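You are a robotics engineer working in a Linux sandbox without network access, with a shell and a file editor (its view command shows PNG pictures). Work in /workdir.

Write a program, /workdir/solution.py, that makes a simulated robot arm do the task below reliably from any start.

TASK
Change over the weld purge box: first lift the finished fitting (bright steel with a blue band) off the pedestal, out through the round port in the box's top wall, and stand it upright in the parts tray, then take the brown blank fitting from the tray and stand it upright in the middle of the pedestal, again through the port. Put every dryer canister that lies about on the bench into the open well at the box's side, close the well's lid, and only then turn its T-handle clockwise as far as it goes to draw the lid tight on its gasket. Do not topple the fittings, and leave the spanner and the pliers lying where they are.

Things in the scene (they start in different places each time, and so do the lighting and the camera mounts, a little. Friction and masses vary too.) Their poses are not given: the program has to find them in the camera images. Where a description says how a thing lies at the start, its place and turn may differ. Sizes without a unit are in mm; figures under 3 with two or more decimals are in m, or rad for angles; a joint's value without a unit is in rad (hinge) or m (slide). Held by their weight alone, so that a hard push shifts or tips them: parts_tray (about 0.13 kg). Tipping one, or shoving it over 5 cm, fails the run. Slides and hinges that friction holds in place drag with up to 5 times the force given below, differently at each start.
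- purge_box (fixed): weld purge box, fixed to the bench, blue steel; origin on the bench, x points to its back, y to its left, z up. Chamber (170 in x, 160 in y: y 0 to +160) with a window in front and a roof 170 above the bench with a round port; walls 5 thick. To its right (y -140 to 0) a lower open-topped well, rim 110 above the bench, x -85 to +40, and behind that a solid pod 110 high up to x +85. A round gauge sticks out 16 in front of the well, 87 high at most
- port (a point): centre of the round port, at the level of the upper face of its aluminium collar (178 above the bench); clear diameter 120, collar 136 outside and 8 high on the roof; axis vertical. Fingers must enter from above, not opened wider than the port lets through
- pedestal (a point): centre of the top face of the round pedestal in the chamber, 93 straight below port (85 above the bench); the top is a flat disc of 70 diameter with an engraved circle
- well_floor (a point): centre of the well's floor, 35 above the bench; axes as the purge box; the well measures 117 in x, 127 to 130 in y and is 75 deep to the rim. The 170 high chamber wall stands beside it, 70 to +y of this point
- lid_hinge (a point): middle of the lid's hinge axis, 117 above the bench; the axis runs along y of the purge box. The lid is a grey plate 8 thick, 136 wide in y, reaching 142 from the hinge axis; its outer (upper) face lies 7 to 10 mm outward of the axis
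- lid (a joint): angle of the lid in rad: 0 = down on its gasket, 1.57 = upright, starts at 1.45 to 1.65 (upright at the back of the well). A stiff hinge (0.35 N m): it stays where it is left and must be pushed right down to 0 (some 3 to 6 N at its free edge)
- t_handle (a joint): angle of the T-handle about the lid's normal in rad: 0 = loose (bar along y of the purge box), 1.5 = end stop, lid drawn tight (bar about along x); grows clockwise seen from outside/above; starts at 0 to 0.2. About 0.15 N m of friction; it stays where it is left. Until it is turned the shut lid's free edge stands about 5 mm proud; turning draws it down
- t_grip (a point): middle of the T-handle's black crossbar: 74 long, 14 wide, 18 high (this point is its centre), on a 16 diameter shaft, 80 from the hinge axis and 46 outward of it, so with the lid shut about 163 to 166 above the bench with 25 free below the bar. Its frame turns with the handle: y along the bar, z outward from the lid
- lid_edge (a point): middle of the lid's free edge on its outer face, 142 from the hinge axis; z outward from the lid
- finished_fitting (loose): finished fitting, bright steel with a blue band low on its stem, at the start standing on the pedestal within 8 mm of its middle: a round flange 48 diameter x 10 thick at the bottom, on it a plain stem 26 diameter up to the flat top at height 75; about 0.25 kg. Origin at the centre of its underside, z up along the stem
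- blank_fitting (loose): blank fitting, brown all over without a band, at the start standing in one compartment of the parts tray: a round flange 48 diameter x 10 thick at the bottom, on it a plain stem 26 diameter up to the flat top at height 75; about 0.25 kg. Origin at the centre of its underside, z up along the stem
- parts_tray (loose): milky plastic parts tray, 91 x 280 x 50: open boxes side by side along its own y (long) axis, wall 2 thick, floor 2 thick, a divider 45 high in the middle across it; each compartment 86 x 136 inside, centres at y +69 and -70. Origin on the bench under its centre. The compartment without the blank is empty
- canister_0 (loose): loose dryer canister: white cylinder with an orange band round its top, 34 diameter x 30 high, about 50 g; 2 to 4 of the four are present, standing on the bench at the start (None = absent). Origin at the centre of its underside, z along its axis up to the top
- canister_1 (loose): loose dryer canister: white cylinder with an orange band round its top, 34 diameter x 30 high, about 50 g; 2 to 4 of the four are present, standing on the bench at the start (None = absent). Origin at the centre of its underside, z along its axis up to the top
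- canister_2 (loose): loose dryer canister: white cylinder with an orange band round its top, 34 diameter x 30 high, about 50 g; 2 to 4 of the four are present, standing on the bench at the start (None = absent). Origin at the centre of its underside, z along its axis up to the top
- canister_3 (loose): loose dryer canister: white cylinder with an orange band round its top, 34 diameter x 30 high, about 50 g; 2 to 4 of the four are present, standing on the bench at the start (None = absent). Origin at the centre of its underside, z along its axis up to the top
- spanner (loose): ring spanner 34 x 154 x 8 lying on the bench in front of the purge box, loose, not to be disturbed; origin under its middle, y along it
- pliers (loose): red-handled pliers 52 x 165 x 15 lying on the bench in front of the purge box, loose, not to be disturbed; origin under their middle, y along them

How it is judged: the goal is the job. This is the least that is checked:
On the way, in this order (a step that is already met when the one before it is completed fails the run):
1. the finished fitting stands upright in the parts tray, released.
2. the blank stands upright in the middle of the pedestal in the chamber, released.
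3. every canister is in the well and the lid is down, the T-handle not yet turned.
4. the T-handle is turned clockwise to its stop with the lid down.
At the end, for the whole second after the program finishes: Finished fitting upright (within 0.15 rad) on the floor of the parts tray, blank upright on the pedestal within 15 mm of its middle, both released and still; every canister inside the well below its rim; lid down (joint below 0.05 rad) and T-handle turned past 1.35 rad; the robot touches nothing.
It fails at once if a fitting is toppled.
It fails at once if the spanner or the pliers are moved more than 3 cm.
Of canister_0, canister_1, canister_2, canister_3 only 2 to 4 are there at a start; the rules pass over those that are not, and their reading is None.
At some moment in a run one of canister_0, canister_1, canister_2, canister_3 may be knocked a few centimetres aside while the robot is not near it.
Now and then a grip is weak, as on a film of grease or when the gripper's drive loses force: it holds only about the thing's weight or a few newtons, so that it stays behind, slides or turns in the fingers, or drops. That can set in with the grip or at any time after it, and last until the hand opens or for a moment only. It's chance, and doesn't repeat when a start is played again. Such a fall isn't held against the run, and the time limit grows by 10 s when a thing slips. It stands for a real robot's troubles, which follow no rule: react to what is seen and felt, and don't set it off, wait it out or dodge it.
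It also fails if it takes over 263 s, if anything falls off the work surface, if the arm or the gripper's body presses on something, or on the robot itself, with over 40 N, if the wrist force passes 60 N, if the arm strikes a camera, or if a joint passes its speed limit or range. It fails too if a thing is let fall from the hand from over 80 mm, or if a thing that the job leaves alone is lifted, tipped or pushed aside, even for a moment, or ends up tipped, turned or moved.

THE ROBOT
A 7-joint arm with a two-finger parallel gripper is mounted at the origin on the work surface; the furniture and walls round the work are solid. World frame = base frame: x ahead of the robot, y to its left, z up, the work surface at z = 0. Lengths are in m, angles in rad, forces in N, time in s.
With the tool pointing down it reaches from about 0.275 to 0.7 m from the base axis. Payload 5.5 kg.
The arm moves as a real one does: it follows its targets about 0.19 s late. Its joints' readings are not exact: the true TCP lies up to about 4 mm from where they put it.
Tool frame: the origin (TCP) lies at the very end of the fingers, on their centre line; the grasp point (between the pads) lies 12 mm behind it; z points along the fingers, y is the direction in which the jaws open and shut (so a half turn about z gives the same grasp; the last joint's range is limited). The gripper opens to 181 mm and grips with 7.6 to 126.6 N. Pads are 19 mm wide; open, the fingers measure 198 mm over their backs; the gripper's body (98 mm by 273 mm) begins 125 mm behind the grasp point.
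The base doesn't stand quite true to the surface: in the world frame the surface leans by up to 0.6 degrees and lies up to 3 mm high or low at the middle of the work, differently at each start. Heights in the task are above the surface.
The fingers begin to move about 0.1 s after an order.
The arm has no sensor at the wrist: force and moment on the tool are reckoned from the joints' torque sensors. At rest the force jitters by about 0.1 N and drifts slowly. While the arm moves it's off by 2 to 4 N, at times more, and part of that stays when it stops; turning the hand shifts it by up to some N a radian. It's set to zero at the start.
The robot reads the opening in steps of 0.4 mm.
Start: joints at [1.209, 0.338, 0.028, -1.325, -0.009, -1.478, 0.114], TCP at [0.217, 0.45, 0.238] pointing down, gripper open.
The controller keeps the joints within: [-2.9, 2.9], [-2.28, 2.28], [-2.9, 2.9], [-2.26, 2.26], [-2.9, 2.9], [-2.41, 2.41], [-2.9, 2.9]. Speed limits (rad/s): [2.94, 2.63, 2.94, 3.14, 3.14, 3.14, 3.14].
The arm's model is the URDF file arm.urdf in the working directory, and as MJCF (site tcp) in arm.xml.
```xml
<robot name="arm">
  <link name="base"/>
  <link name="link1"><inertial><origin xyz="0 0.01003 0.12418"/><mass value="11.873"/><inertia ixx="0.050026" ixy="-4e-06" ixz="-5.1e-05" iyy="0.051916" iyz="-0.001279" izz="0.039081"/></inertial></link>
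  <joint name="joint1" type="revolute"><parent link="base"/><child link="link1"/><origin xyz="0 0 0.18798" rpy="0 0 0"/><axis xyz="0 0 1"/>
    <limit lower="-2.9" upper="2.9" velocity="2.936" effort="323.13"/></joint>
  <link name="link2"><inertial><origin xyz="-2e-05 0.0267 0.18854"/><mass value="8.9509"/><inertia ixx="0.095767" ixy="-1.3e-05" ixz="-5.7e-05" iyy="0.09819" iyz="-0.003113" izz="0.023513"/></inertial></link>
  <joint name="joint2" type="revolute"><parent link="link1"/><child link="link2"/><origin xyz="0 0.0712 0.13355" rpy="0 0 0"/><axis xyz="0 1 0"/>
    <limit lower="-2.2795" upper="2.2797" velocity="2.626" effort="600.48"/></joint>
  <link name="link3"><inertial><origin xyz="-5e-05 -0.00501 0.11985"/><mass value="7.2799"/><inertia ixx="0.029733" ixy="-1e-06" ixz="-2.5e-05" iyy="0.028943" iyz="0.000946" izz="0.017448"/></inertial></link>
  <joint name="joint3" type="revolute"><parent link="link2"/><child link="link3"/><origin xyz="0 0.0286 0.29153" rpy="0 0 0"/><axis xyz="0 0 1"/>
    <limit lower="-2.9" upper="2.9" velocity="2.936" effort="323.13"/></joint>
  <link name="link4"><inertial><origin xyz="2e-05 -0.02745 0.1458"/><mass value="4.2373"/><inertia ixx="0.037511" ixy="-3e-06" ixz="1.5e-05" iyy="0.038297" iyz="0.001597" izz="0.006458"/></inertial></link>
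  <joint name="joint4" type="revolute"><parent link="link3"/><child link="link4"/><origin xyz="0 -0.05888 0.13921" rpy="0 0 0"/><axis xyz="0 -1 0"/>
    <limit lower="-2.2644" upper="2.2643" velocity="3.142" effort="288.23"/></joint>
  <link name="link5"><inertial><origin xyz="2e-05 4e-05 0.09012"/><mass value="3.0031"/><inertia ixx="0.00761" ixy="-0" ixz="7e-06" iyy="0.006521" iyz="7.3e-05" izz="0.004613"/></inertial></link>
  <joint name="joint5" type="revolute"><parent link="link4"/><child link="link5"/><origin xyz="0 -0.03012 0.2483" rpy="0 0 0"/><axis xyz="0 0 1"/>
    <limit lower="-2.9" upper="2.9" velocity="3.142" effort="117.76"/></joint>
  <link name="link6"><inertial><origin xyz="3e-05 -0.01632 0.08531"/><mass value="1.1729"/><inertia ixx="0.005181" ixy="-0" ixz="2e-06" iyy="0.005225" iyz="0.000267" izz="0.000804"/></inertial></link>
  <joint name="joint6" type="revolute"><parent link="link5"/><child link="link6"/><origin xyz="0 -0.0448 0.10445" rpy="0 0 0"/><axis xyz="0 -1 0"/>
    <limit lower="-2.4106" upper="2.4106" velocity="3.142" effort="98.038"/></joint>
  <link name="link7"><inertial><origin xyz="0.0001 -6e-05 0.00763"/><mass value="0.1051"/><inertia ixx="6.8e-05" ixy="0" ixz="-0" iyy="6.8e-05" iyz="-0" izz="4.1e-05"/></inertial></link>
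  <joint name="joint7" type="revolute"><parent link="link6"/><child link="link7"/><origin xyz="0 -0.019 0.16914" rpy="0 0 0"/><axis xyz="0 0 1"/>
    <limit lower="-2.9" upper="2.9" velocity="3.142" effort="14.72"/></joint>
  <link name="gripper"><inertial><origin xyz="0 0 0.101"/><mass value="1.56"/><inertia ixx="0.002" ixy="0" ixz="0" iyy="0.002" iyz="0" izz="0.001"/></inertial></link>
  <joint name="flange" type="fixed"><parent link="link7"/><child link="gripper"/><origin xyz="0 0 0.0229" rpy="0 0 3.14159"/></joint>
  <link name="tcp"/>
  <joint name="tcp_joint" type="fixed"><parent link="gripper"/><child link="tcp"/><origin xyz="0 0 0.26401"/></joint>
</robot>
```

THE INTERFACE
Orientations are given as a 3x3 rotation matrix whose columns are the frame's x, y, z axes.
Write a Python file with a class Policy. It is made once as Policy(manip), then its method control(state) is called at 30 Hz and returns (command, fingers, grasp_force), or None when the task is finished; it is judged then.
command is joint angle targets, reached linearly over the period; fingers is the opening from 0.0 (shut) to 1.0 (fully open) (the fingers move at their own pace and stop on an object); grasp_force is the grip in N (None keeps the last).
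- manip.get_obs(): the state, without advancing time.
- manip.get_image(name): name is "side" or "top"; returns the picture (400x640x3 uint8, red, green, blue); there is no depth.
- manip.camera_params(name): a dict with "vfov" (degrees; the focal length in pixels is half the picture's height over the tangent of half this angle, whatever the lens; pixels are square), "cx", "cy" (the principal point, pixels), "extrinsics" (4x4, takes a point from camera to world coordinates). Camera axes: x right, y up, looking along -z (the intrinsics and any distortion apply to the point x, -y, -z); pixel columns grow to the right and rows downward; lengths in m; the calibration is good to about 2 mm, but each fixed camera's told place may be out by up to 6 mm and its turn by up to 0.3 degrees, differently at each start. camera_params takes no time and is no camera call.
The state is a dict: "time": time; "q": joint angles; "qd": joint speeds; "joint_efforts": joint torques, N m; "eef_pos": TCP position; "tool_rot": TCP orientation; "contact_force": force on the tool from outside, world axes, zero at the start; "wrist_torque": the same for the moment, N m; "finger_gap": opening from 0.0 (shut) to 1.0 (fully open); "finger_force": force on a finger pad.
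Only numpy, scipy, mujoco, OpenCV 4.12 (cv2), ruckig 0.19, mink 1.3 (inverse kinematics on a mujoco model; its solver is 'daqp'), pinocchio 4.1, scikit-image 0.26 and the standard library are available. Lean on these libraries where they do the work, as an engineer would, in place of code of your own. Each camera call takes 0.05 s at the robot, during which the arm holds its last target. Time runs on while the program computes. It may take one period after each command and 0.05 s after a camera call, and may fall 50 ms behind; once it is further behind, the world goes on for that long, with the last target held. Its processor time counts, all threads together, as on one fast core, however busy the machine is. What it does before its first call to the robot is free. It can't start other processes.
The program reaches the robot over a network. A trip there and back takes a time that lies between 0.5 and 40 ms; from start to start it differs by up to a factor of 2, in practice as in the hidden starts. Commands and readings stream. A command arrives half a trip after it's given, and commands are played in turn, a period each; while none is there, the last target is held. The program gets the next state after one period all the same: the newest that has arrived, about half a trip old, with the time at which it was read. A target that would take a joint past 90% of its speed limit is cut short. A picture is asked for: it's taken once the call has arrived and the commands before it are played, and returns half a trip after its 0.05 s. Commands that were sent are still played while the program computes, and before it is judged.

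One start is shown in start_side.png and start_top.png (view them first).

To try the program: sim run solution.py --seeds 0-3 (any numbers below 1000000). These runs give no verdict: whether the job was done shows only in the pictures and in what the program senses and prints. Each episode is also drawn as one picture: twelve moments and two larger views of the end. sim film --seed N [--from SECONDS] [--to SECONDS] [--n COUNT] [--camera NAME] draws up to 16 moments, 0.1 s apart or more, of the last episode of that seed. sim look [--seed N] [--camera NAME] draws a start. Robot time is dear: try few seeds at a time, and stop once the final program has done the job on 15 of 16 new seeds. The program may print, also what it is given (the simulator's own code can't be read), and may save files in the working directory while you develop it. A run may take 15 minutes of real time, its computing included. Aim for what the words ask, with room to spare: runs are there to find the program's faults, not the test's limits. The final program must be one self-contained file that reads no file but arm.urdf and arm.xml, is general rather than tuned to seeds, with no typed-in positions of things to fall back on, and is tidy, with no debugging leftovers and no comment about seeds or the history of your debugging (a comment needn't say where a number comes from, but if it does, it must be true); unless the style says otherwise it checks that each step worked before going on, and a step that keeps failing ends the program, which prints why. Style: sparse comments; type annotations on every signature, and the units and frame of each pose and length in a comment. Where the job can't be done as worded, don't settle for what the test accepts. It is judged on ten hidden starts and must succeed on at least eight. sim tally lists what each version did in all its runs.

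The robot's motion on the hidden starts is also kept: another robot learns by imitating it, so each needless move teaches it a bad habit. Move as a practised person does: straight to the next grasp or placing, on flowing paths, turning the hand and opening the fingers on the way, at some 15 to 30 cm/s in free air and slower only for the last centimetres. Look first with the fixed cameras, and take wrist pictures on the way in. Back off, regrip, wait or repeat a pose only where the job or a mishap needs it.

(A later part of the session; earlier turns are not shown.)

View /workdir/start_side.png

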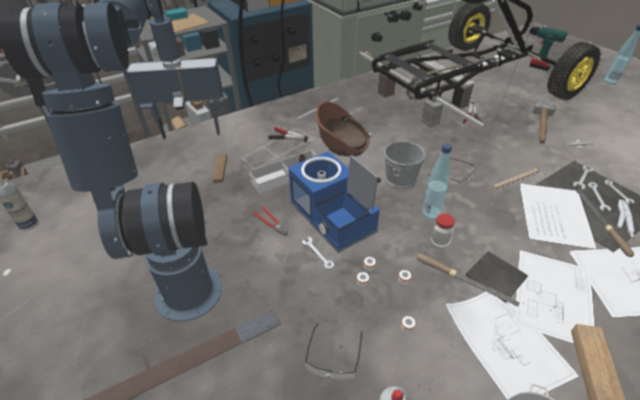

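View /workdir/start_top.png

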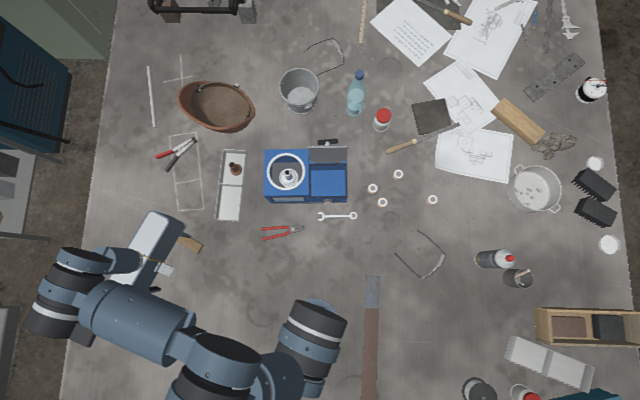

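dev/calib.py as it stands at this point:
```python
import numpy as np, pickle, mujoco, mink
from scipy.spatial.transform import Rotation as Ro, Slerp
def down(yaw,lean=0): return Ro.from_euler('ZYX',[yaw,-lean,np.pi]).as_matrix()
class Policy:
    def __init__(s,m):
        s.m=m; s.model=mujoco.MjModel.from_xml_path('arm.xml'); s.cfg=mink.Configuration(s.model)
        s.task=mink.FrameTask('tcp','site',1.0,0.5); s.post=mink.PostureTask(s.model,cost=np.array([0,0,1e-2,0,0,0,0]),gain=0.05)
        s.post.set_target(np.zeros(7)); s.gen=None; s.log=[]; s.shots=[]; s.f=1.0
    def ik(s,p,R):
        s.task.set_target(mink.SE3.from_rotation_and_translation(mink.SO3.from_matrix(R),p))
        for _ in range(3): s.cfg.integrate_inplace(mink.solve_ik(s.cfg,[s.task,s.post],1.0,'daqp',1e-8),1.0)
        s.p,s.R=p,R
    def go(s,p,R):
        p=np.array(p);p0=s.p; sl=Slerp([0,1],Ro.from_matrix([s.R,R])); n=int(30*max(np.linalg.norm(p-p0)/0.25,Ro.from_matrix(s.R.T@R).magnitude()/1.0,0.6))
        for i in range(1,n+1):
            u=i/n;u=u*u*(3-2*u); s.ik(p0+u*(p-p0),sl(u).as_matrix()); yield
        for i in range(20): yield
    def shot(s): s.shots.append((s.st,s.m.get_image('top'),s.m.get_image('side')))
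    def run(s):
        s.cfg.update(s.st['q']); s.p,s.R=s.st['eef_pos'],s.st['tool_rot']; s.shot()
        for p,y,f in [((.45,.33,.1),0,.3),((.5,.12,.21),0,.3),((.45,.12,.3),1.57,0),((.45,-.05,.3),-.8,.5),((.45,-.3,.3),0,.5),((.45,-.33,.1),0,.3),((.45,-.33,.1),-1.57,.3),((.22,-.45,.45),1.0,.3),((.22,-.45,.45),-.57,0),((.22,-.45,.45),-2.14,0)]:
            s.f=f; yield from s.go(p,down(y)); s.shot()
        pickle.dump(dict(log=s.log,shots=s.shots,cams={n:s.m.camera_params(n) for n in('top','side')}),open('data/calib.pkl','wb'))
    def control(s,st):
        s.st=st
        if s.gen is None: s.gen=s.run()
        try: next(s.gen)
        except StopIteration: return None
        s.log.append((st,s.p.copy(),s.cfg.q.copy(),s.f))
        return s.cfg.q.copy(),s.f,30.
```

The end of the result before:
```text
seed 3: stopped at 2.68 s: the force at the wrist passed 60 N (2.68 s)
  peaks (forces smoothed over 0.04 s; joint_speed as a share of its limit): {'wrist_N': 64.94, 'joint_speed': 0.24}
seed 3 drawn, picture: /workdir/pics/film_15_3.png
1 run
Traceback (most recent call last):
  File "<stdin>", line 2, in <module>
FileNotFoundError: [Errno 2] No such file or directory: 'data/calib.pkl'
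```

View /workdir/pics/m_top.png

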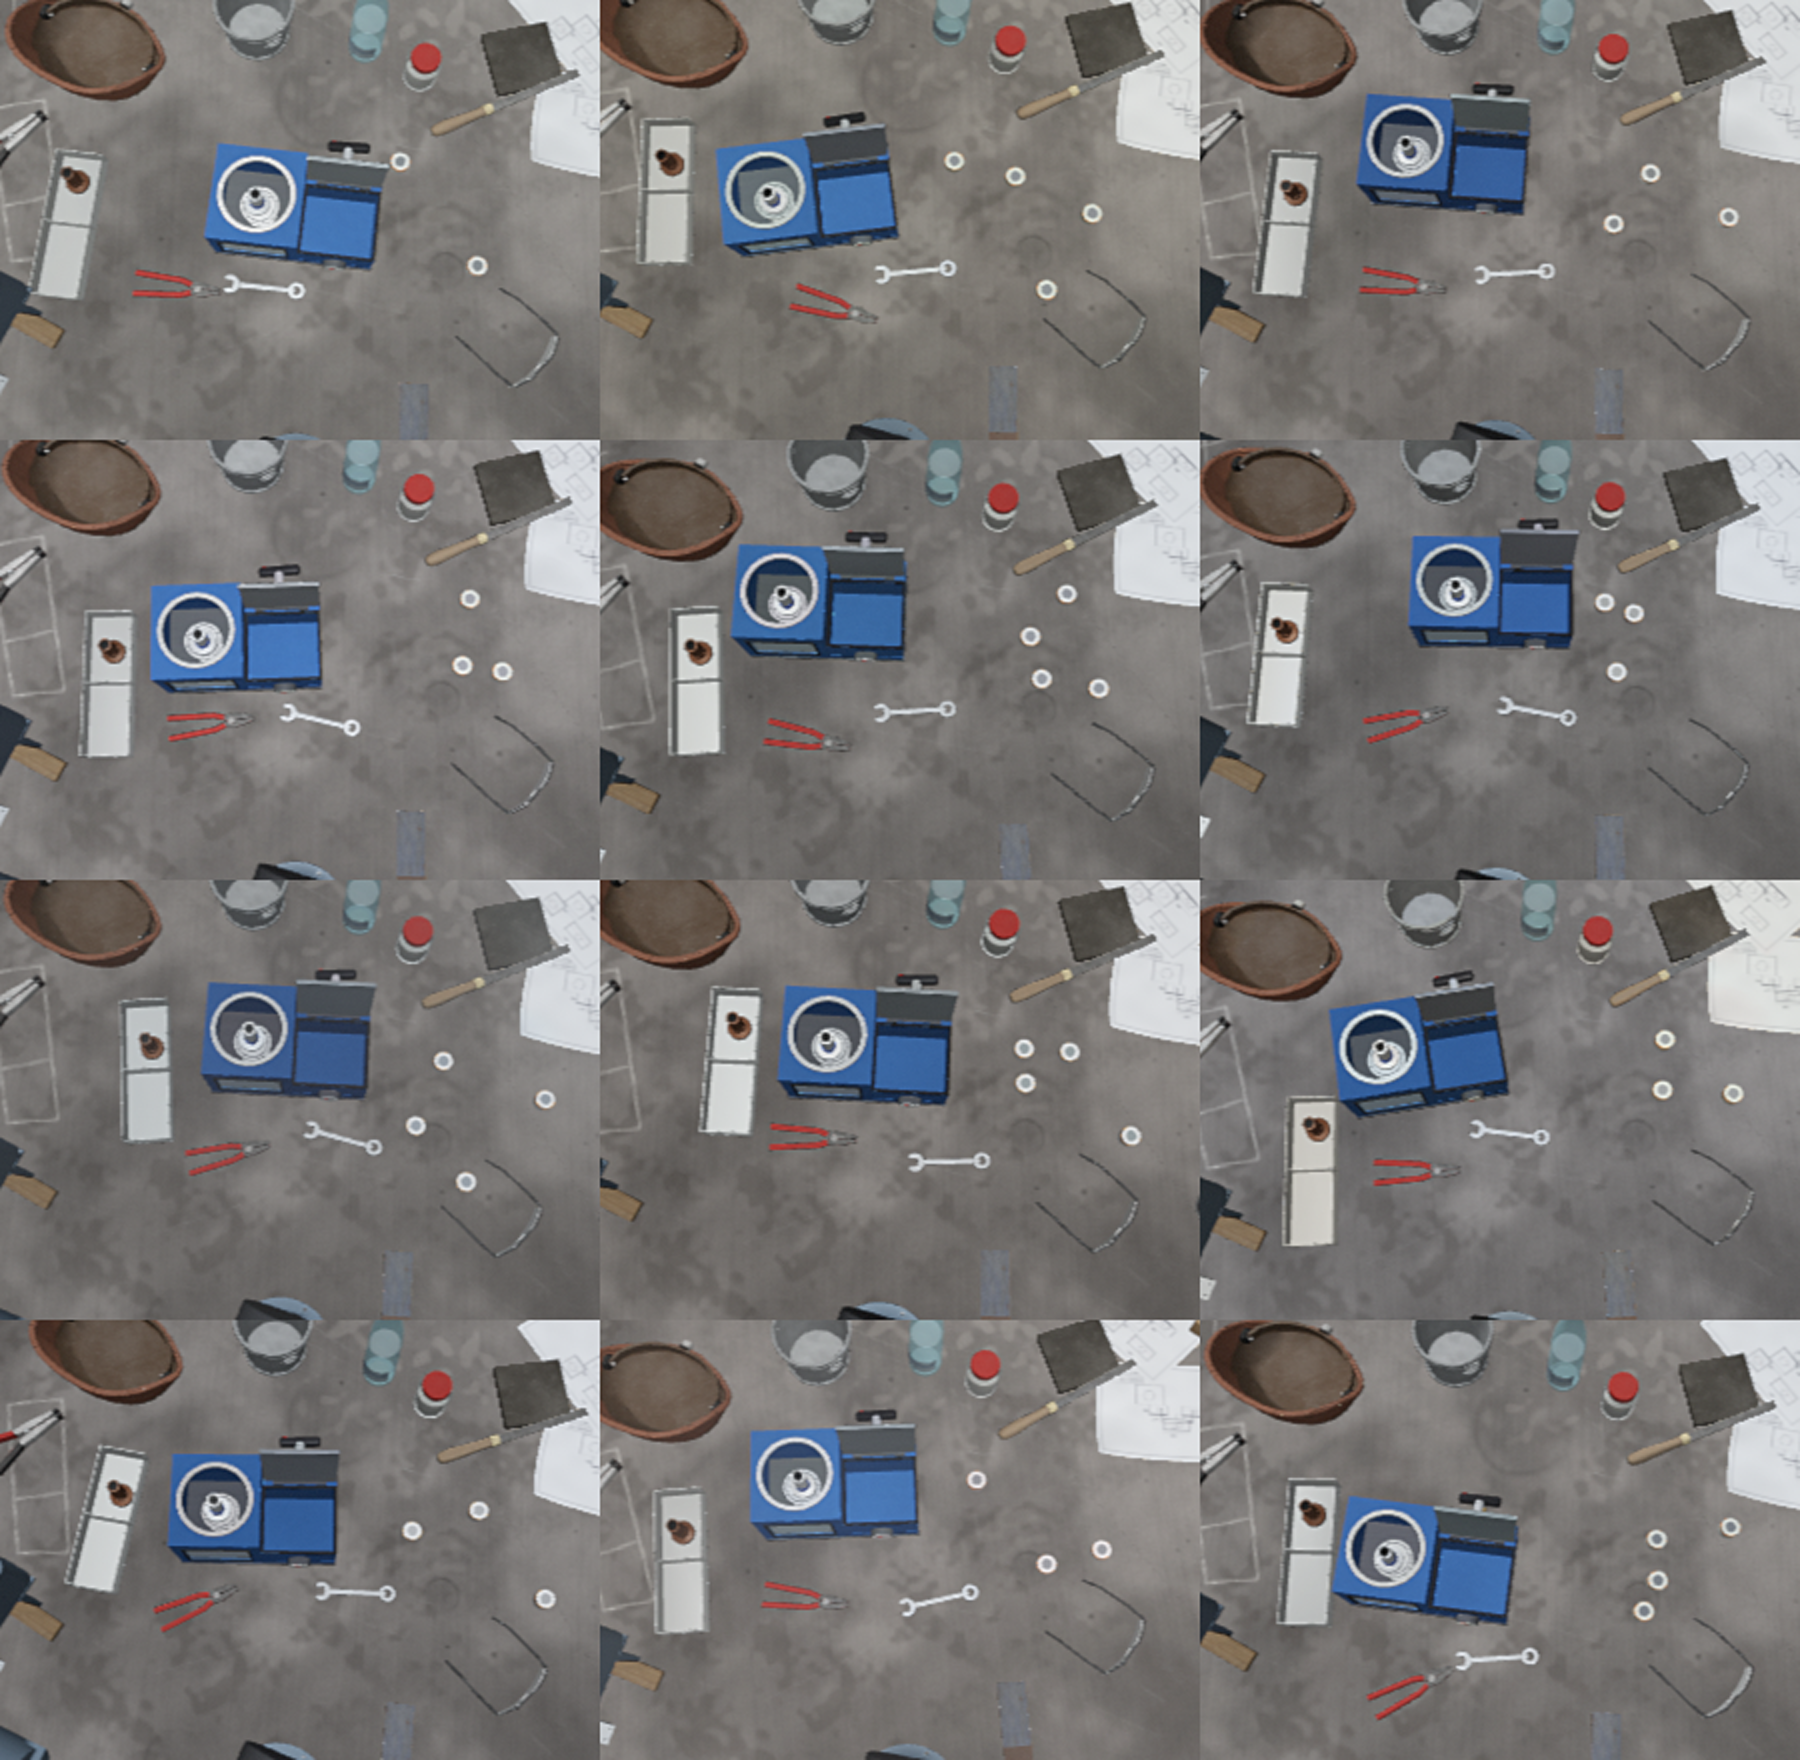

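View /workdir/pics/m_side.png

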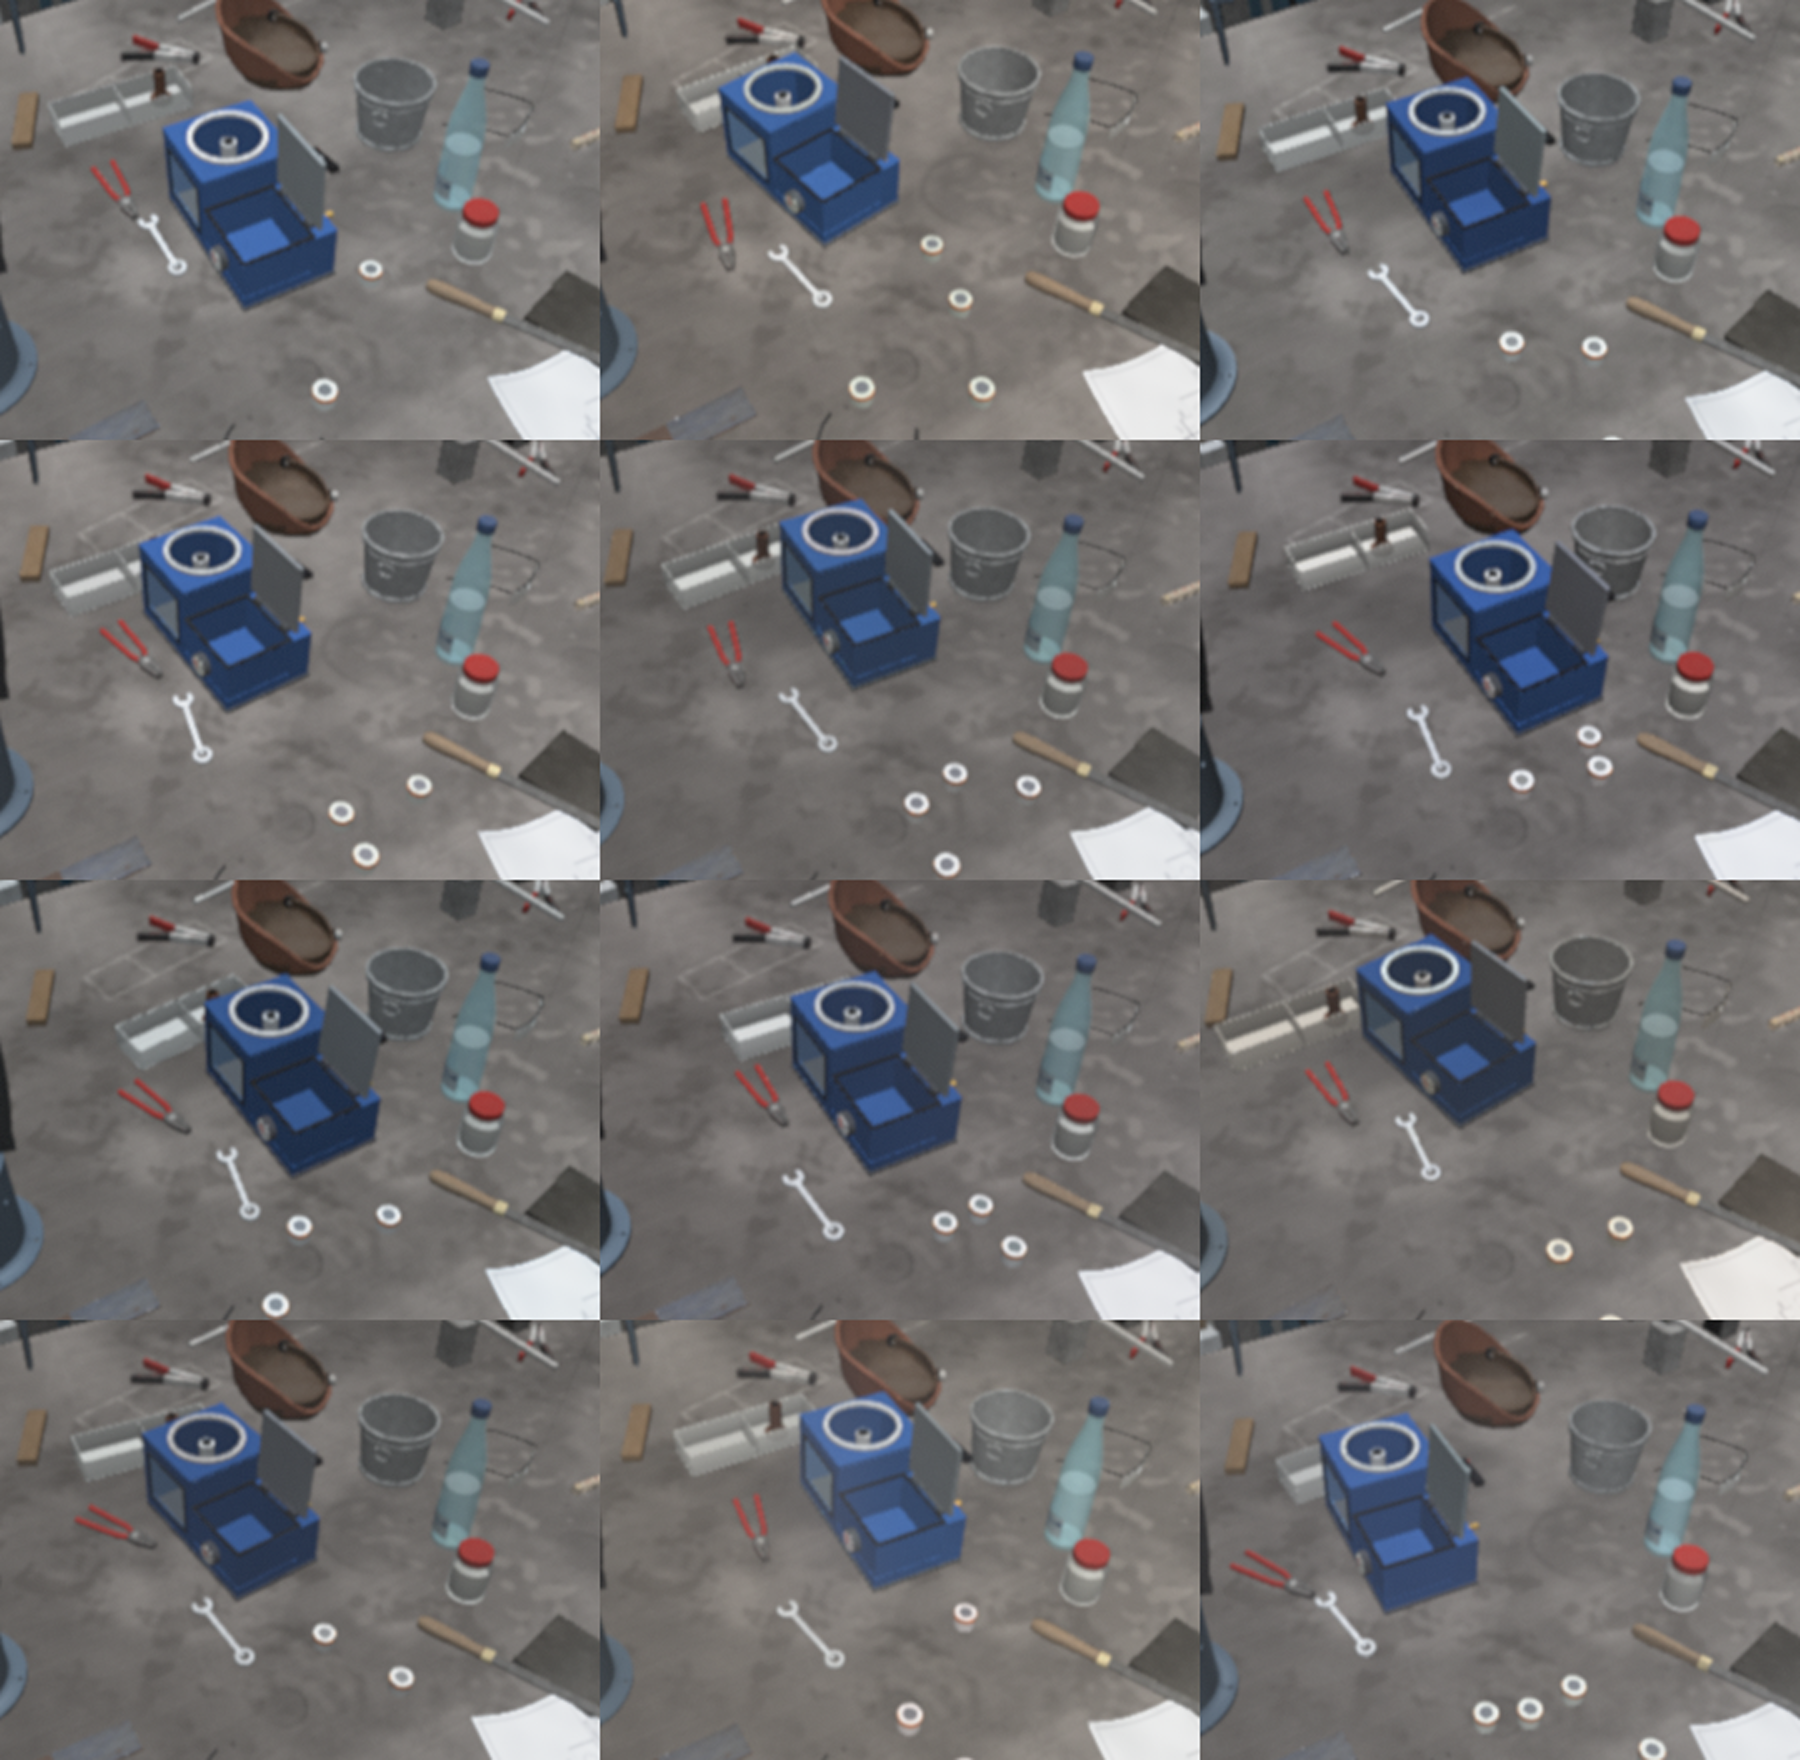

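```bash
cd /workdir; sed -i 's/((.45,.33,.1),0,.3),/((.45,.33,.1),1.57,.3),((.45,.33,.23),0.6,.3),/; s/((.45,.12,.3),1.57,0)/((.45,.12,.3),1.57,0)/' dev/calib.py
sim run dev/calib.py --seeds 3 && python3 - <<'E'
import pickle,cv2,numpy as np
d=pickle.load(open('data/calib.pkl','rb'))
for k,n in ((1,'top'),(2,'side')):
  ims=[s[k][:,:,::-1] for s in d['shots']]
  cv2.imwrite(f'pics/c_{n}.png',np.vstack([np.hstack(ims[i*3:i*3+3]) for i in range(4)]))
np.set_printoptions(precision=4,suppress=True,linewidth=200)
for st,p,q,f in d['log'][:110:2]: print('%.3f'%st['time'],p,st['eef_pos'],st['contact_force'].round(1),f,round(st['finger_gap']*181,1),round(st['finger_force'],1))
for s in d['shots']: print(s[0]['q'],s[0]['eef_pos'],s[0]['contact_force'].round(1),s[0]['finger_gap']*181,s[0]['finger_force'])
E
```

```text
seed 3: ran (26.4 s)
  peaks (forces smoothed over 0.04 s; joint_speed as a share of its limit): {'wrist_N': 2.45, 'joint_speed': 0.59}
seed 3 drawn, picture: /workdir/pics/film_16_3.png
1 run
0.000 [0.2173 0.45   0.2377] [0.2168 0.4503 0.238 ] [0. 0. 0.] 0.3 180.9 0.0
0.200 [0.2216 0.4478 0.2352] [0.2168 0.4502 0.2381] [-0. -0.  0.] 0.3 180.9 0.0
0.267 [0.2297 0.4436 0.2304] [0.2167 0.4502 0.238 ] [-0.  0. -0.] 0.3 180.6 0.0
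0.333 [0.241  0.4377 0.2237] [0.217  0.4502 0.2381] [-0.9 -0.9  0.3] 0.3 172.2 0.0
0.400 [0.2551 0.4305 0.2154] [0.2204 0.4506 0.2378] [-1.5  0.9  0.6] 0.3 158.9 0.0
0.467 [0.2714 0.4221 0.2057] [0.2274 0.4482 0.2349] [-2.1 -0.3  0.1] 0.3 144.9 0.0
0.533 [0.2894 0.4128 0.1951] [0.2368 0.4433 0.2294] [-1.6 -0.8  0.2] 0.3 130.5 0.0
0.600 [0.3086 0.4029 0.1837] [0.249  0.4371 0.2221] [-1.8 -0.3 -1. ] 0.3 116.1 0.0
0.667 [0.3284 0.3927 0.172 ] [0.2638 0.4298 0.2136] [-1.   0.3 -1.4] 0.3 101.3 0.0
0.733 [0.3483 0.3824 0.1602] [0.2806 0.4214 0.2039] [-0.5 -0.6 -2. ] 0.3 86.9 0.0
0.800 [0.3679 0.3723 0.1486] [0.2989 0.4123 0.1934] [-0.7 -0.  -1. ] 0.3 72.5 0.0
0.867 [0.3865 0.3627 0.1376] [0.3181 0.4025 0.1822] [-0.6 -0.7 -2. ] 0.3 59.6 0.0
0.933 [0.4038 0.3538 0.1274] [0.3377 0.3925 0.1708] [-0.5 -0.4 -1.9] 0.3 55.8 0.0
1.000 [0.419  0.346  0.1183] [0.3572 0.3823 0.1593] [-0.5 -0.4 -1.6] 0.3 54.6 0.0
1.067 [0.4318 0.3394 0.1108] [0.3758 0.3722 0.1479] [-0.2 -0.3 -1.4] 0.3 54.2 0.0
1.133 [0.4416 0.3344 0.105 ] [0.3921 0.3613 0.1361] [ 1.2  0.2 -1.3] 0.3 54.2 0.0
1.200 [0.4478 0.3311 0.1013] [0.406  0.3506 0.1247] [-2.  -1.7 -2.7] 0.3 54.2 0.0
1.267 [0.45 0.33 0.1 ] [0.4189 0.3424 0.1157] [-0.  -0.1 -1.5] 0.3 54.2 0.0
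1.333 [0.45 0.33 0.1 ] [0.43   0.3365 0.1088] [ 0.3 -0.5 -1.3] 0.3 54.2 0.0
1.400 [0.45 0.33 0.1 ] [0.4378 0.3321 0.1038] [ 1.1 -0.9 -1.3] 0.3 54.2 0.0
1.467 [0.45 0.33 0.1 ] [0.4423 0.3296 0.1009] [-0.  -1.1 -1.9] 0.3 54.2 0.0
1.533 [0.45 0.33 0.1 ] [0.445  0.3293 0.1   ] [-0.6 -1.5 -1.7] 0.3 54.2 0.0
1.600 [0.45 0.33 0.1 ] [0.4468 0.3299 0.1003] [-1.4 -0.9 -1.1] 0.3 54.2 0.0
1.667 [0.45 0.33 0.1 ] [0.4479 0.3304 0.1008] [-1.9 -0.2 -1.7] 0.3 54.2 0.0
1.733 [0.45 0.33 0.1 ] [0.4486 0.3308 0.1011] [-2.1 -0.6 -1.1] 0.3 54.2 0.0
1.800 [0.45 0.33 0.1 ] [0.449  0.3308 0.1011] [-2.  -0.7 -1.2] 0.3 54.2 0.0
1.867 [0.45 0.33 0.1 ] [0.4492 0.3306 0.1007] [-1.7 -0.8 -1.4] 0.3 54.2 0.0
1.933 [0.45 0.33 0.1 ] [0.4494 0.3304 0.1004] [-1.8 -0.7 -1.5] 0.3 54.2 0.0
2.150 [0.45   0.33   0.1018] [0.4498 0.33   0.1   ] [-1.5 -1.  -1.7] 0.3 54.2 0.0
2.217 [0.45   0.33   0.1067] [0.4499 0.33   0.1   ] [-1.6 -0.8 -1.9] 0.3 54.2 0.0
2.283 [0.45   0.33   0.1144] [0.4502 0.3302 0.1002] [-2.1 -1.1 -1.9] 0.3 54.2 0.0
2.350 [0.45   0.33   0.1242] [0.4511 0.331  0.1012] [-1.2  0.  -2.2] 0.3 54.2 0.0
2.417 [0.45   0.33   0.1357] [0.4506 0.3306 0.1033] [-0.8 -1.1 -2.9] 0.3 54.2 0.0
2.483 [0.45   0.33   0.1484] [0.45   0.3301 0.1078] [-0.9 -1.5 -4.1] 0.3 54.2 0.0
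2.550 [0.45   0.33   0.1616] [0.4498 0.33   0.1155] [-0.7 -0.6 -2. ] 0.3 54.2 0.0
2.617 [0.45   0.33   0.1751] [0.45   0.3302 0.1257] [-1.6  0.2 -2.3] 0.3 54.2 0.0
2.683 [0.45   0.33   0.1881] [0.4504 0.3305 0.1377] [-1.1 -0.9 -2.9] 0.3 54.2 0.0
2.750 [0.45   0.33   0.2002] [0.4507 0.3308 0.1505] [ 0.2 -0.6 -2. ] 0.3 54.2 0.0
2.817 [0.45   0.33   0.2109] [0.4511 0.331  0.1636] [ 0.5 -1.6 -1.8] 0.3 54.2 0.0
2.883 [0.45   0.33   0.2197] [0.4513 0.3312 0.1765] [ 0.1 -2.1 -0.5] 0.3 54.2 0.0
2.950 [0.45   0.33   0.2261] [0.4515 0.3314 0.1888] [-0.1 -0.6 -1.9] 0.3 54.2 0.0
3.017 [0.45   0.33   0.2295] [0.4517 0.3315 0.1999] [ 0.9 -1.2 -2. ] 0.3 54.2 0.0
3.083 [0.45 0.33 0.23] [0.4519 0.3317 0.2094] [-0.  -0.8 -1.3] 0.3 54.2 0.0
3.150 [0.45 0.33 0.23] [0.452  0.3319 0.2167] [ 0.2 -1.7  0. ] 0.3 54.2 0.0
3.217 [0.45 0.33 0.23] [0.4521 0.3319 0.2215] [ 0.8 -2.  -0.3] 0.3 54.2 0.0
3.283 [0.45 0.33 0.23] [0.4519 0.3318 0.224 ] [ 0.5 -1.4 -1.2] 0.3 54.2 0.0
3.350 [0.45 0.33 0.23] [0.4512 0.3311 0.2253] [-0.4 -1.7 -1.9] 0.3 54.2 0.0
3.417 [0.45 0.33 0.23] [0.4506 0.3305 0.2264] [-0.5 -2.  -1.8] 0.3 54.2 0.0
3.483 [0.45 0.33 0.23] [0.4504 0.3304 0.2275] [ 0.1 -1.8 -1.5] 0.3 54.2 0.0
3.550 [0.45 0.33 0.23] [0.4503 0.3303 0.2285] [-0.2 -1.8 -1.4] 0.3 54.2 0.0
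3.617 [0.45 0.33 0.23] [0.4502 0.3303 0.2292] [-0.2 -1.6 -1.7] 0.3 54.2 0.0
3.683 [0.45 0.33 0.23] [0.4502 0.3302 0.2295] [-0.5 -1.9 -1.9] 0.3 54.2 0.0
3.750 [0.4502 0.3291 0.2299] [0.4501 0.3302 0.2297] [-0.5 -1.5 -1.9] 0.3 54.2 0.0
3.958 [0.4518 0.3223 0.2293] [0.45   0.3301 0.2298] [-0.5 -1.4 -2. ] 0.3 54.2 0.0
4.025 [0.4548 0.3097 0.2281] [0.4501 0.33   0.23  ] [-0.8 -0.9 -2.2] 0.3 54.2 0.0
[ 1.2088  0.3387  0.0281 -1.3255 -0.0092 -1.4785  0.1141] [0.2168 0.4503 0.238 ] [0. 0. 0.] 180.9429495686795 0.0
[ 0.7289  0.5569  0.0003 -1.3941 -0.0004 -1.1907 -0.8419] [0.4495 0.3303 0.1002] [-1.5 -0.9 -1.5] 54.24495133819952 0.0
[ 0.7278  0.4914  0.0001 -1.1235 -0.     -1.5266  0.1273] [0.4501 0.3302 0.2297] [-0.5 -1.5 -1.9] 54.24495133819952 0.0
[ 0.3404  0.3865 -0.0013 -1.3369 -0.0001 -1.4167  0.3388] [0.5001 0.1202 0.2109] [ 0.4 -1.9 -2.1] 54.24495133819952 0.0
[ 0.3744  0.2595 -0.001  -1.2608  0.     -1.6218 -1.195 ] [0.4499 0.1194 0.2996] [-0.7 -0.8 -1.8] 0.37933532404335324 0.0
[ 0.0069  0.2274  0.0001 -1.2996  0.     -1.6135  0.8065] [ 0.4504 -0.0498  0.3005] [-1.1 -2.7 -1.3] 90.66114244636141 0.0
[-0.4887  0.4528  0.0001 -0.984   0.     -1.7044 -0.4892] [ 0.4504 -0.2994  0.2999] [-0.4 -1.9 -1.9] 90.66114244636141 0.0
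[-0.5374  0.556   0.0002 -1.3924  0.     -1.191  -0.5376] [ 0.4508 -0.3302  0.1012] [ 0.3 -1.8 -1.2] 54.24495133819952 0.0
[-0.538   0.5577  0.0002 -1.3933 -0.     -1.1905  1.032 ] [ 0.45   -0.3301  0.1   ] [-2.6 -3.8 -0.9] 54.24495133819952 0.0
[-1.0095  0.525   0.0001 -0.4021  0.     -2.2147 -2.0098] [ 0.2202 -0.4498  0.4499] [ 0.4 -0.  -0.6] 54.24495133819952 0.0
[-1.0103  0.5255  0.0002 -0.401  -0.     -2.2151 -0.4404] [ 0.22 -0.45  0.45] [-0.  -2.7 -1.3] 0.37933532404335324 0.0
[-1.0104  0.5255  0.0002 -0.4011 -0.     -2.2151  1.1298] [ 0.2199 -0.4501  0.4499] [-2.5 -2.4 -1.4] 0.37933532404335324 0.0
```

View /workdir/pics/c_top.png

View /workdir/pics/c_side.png

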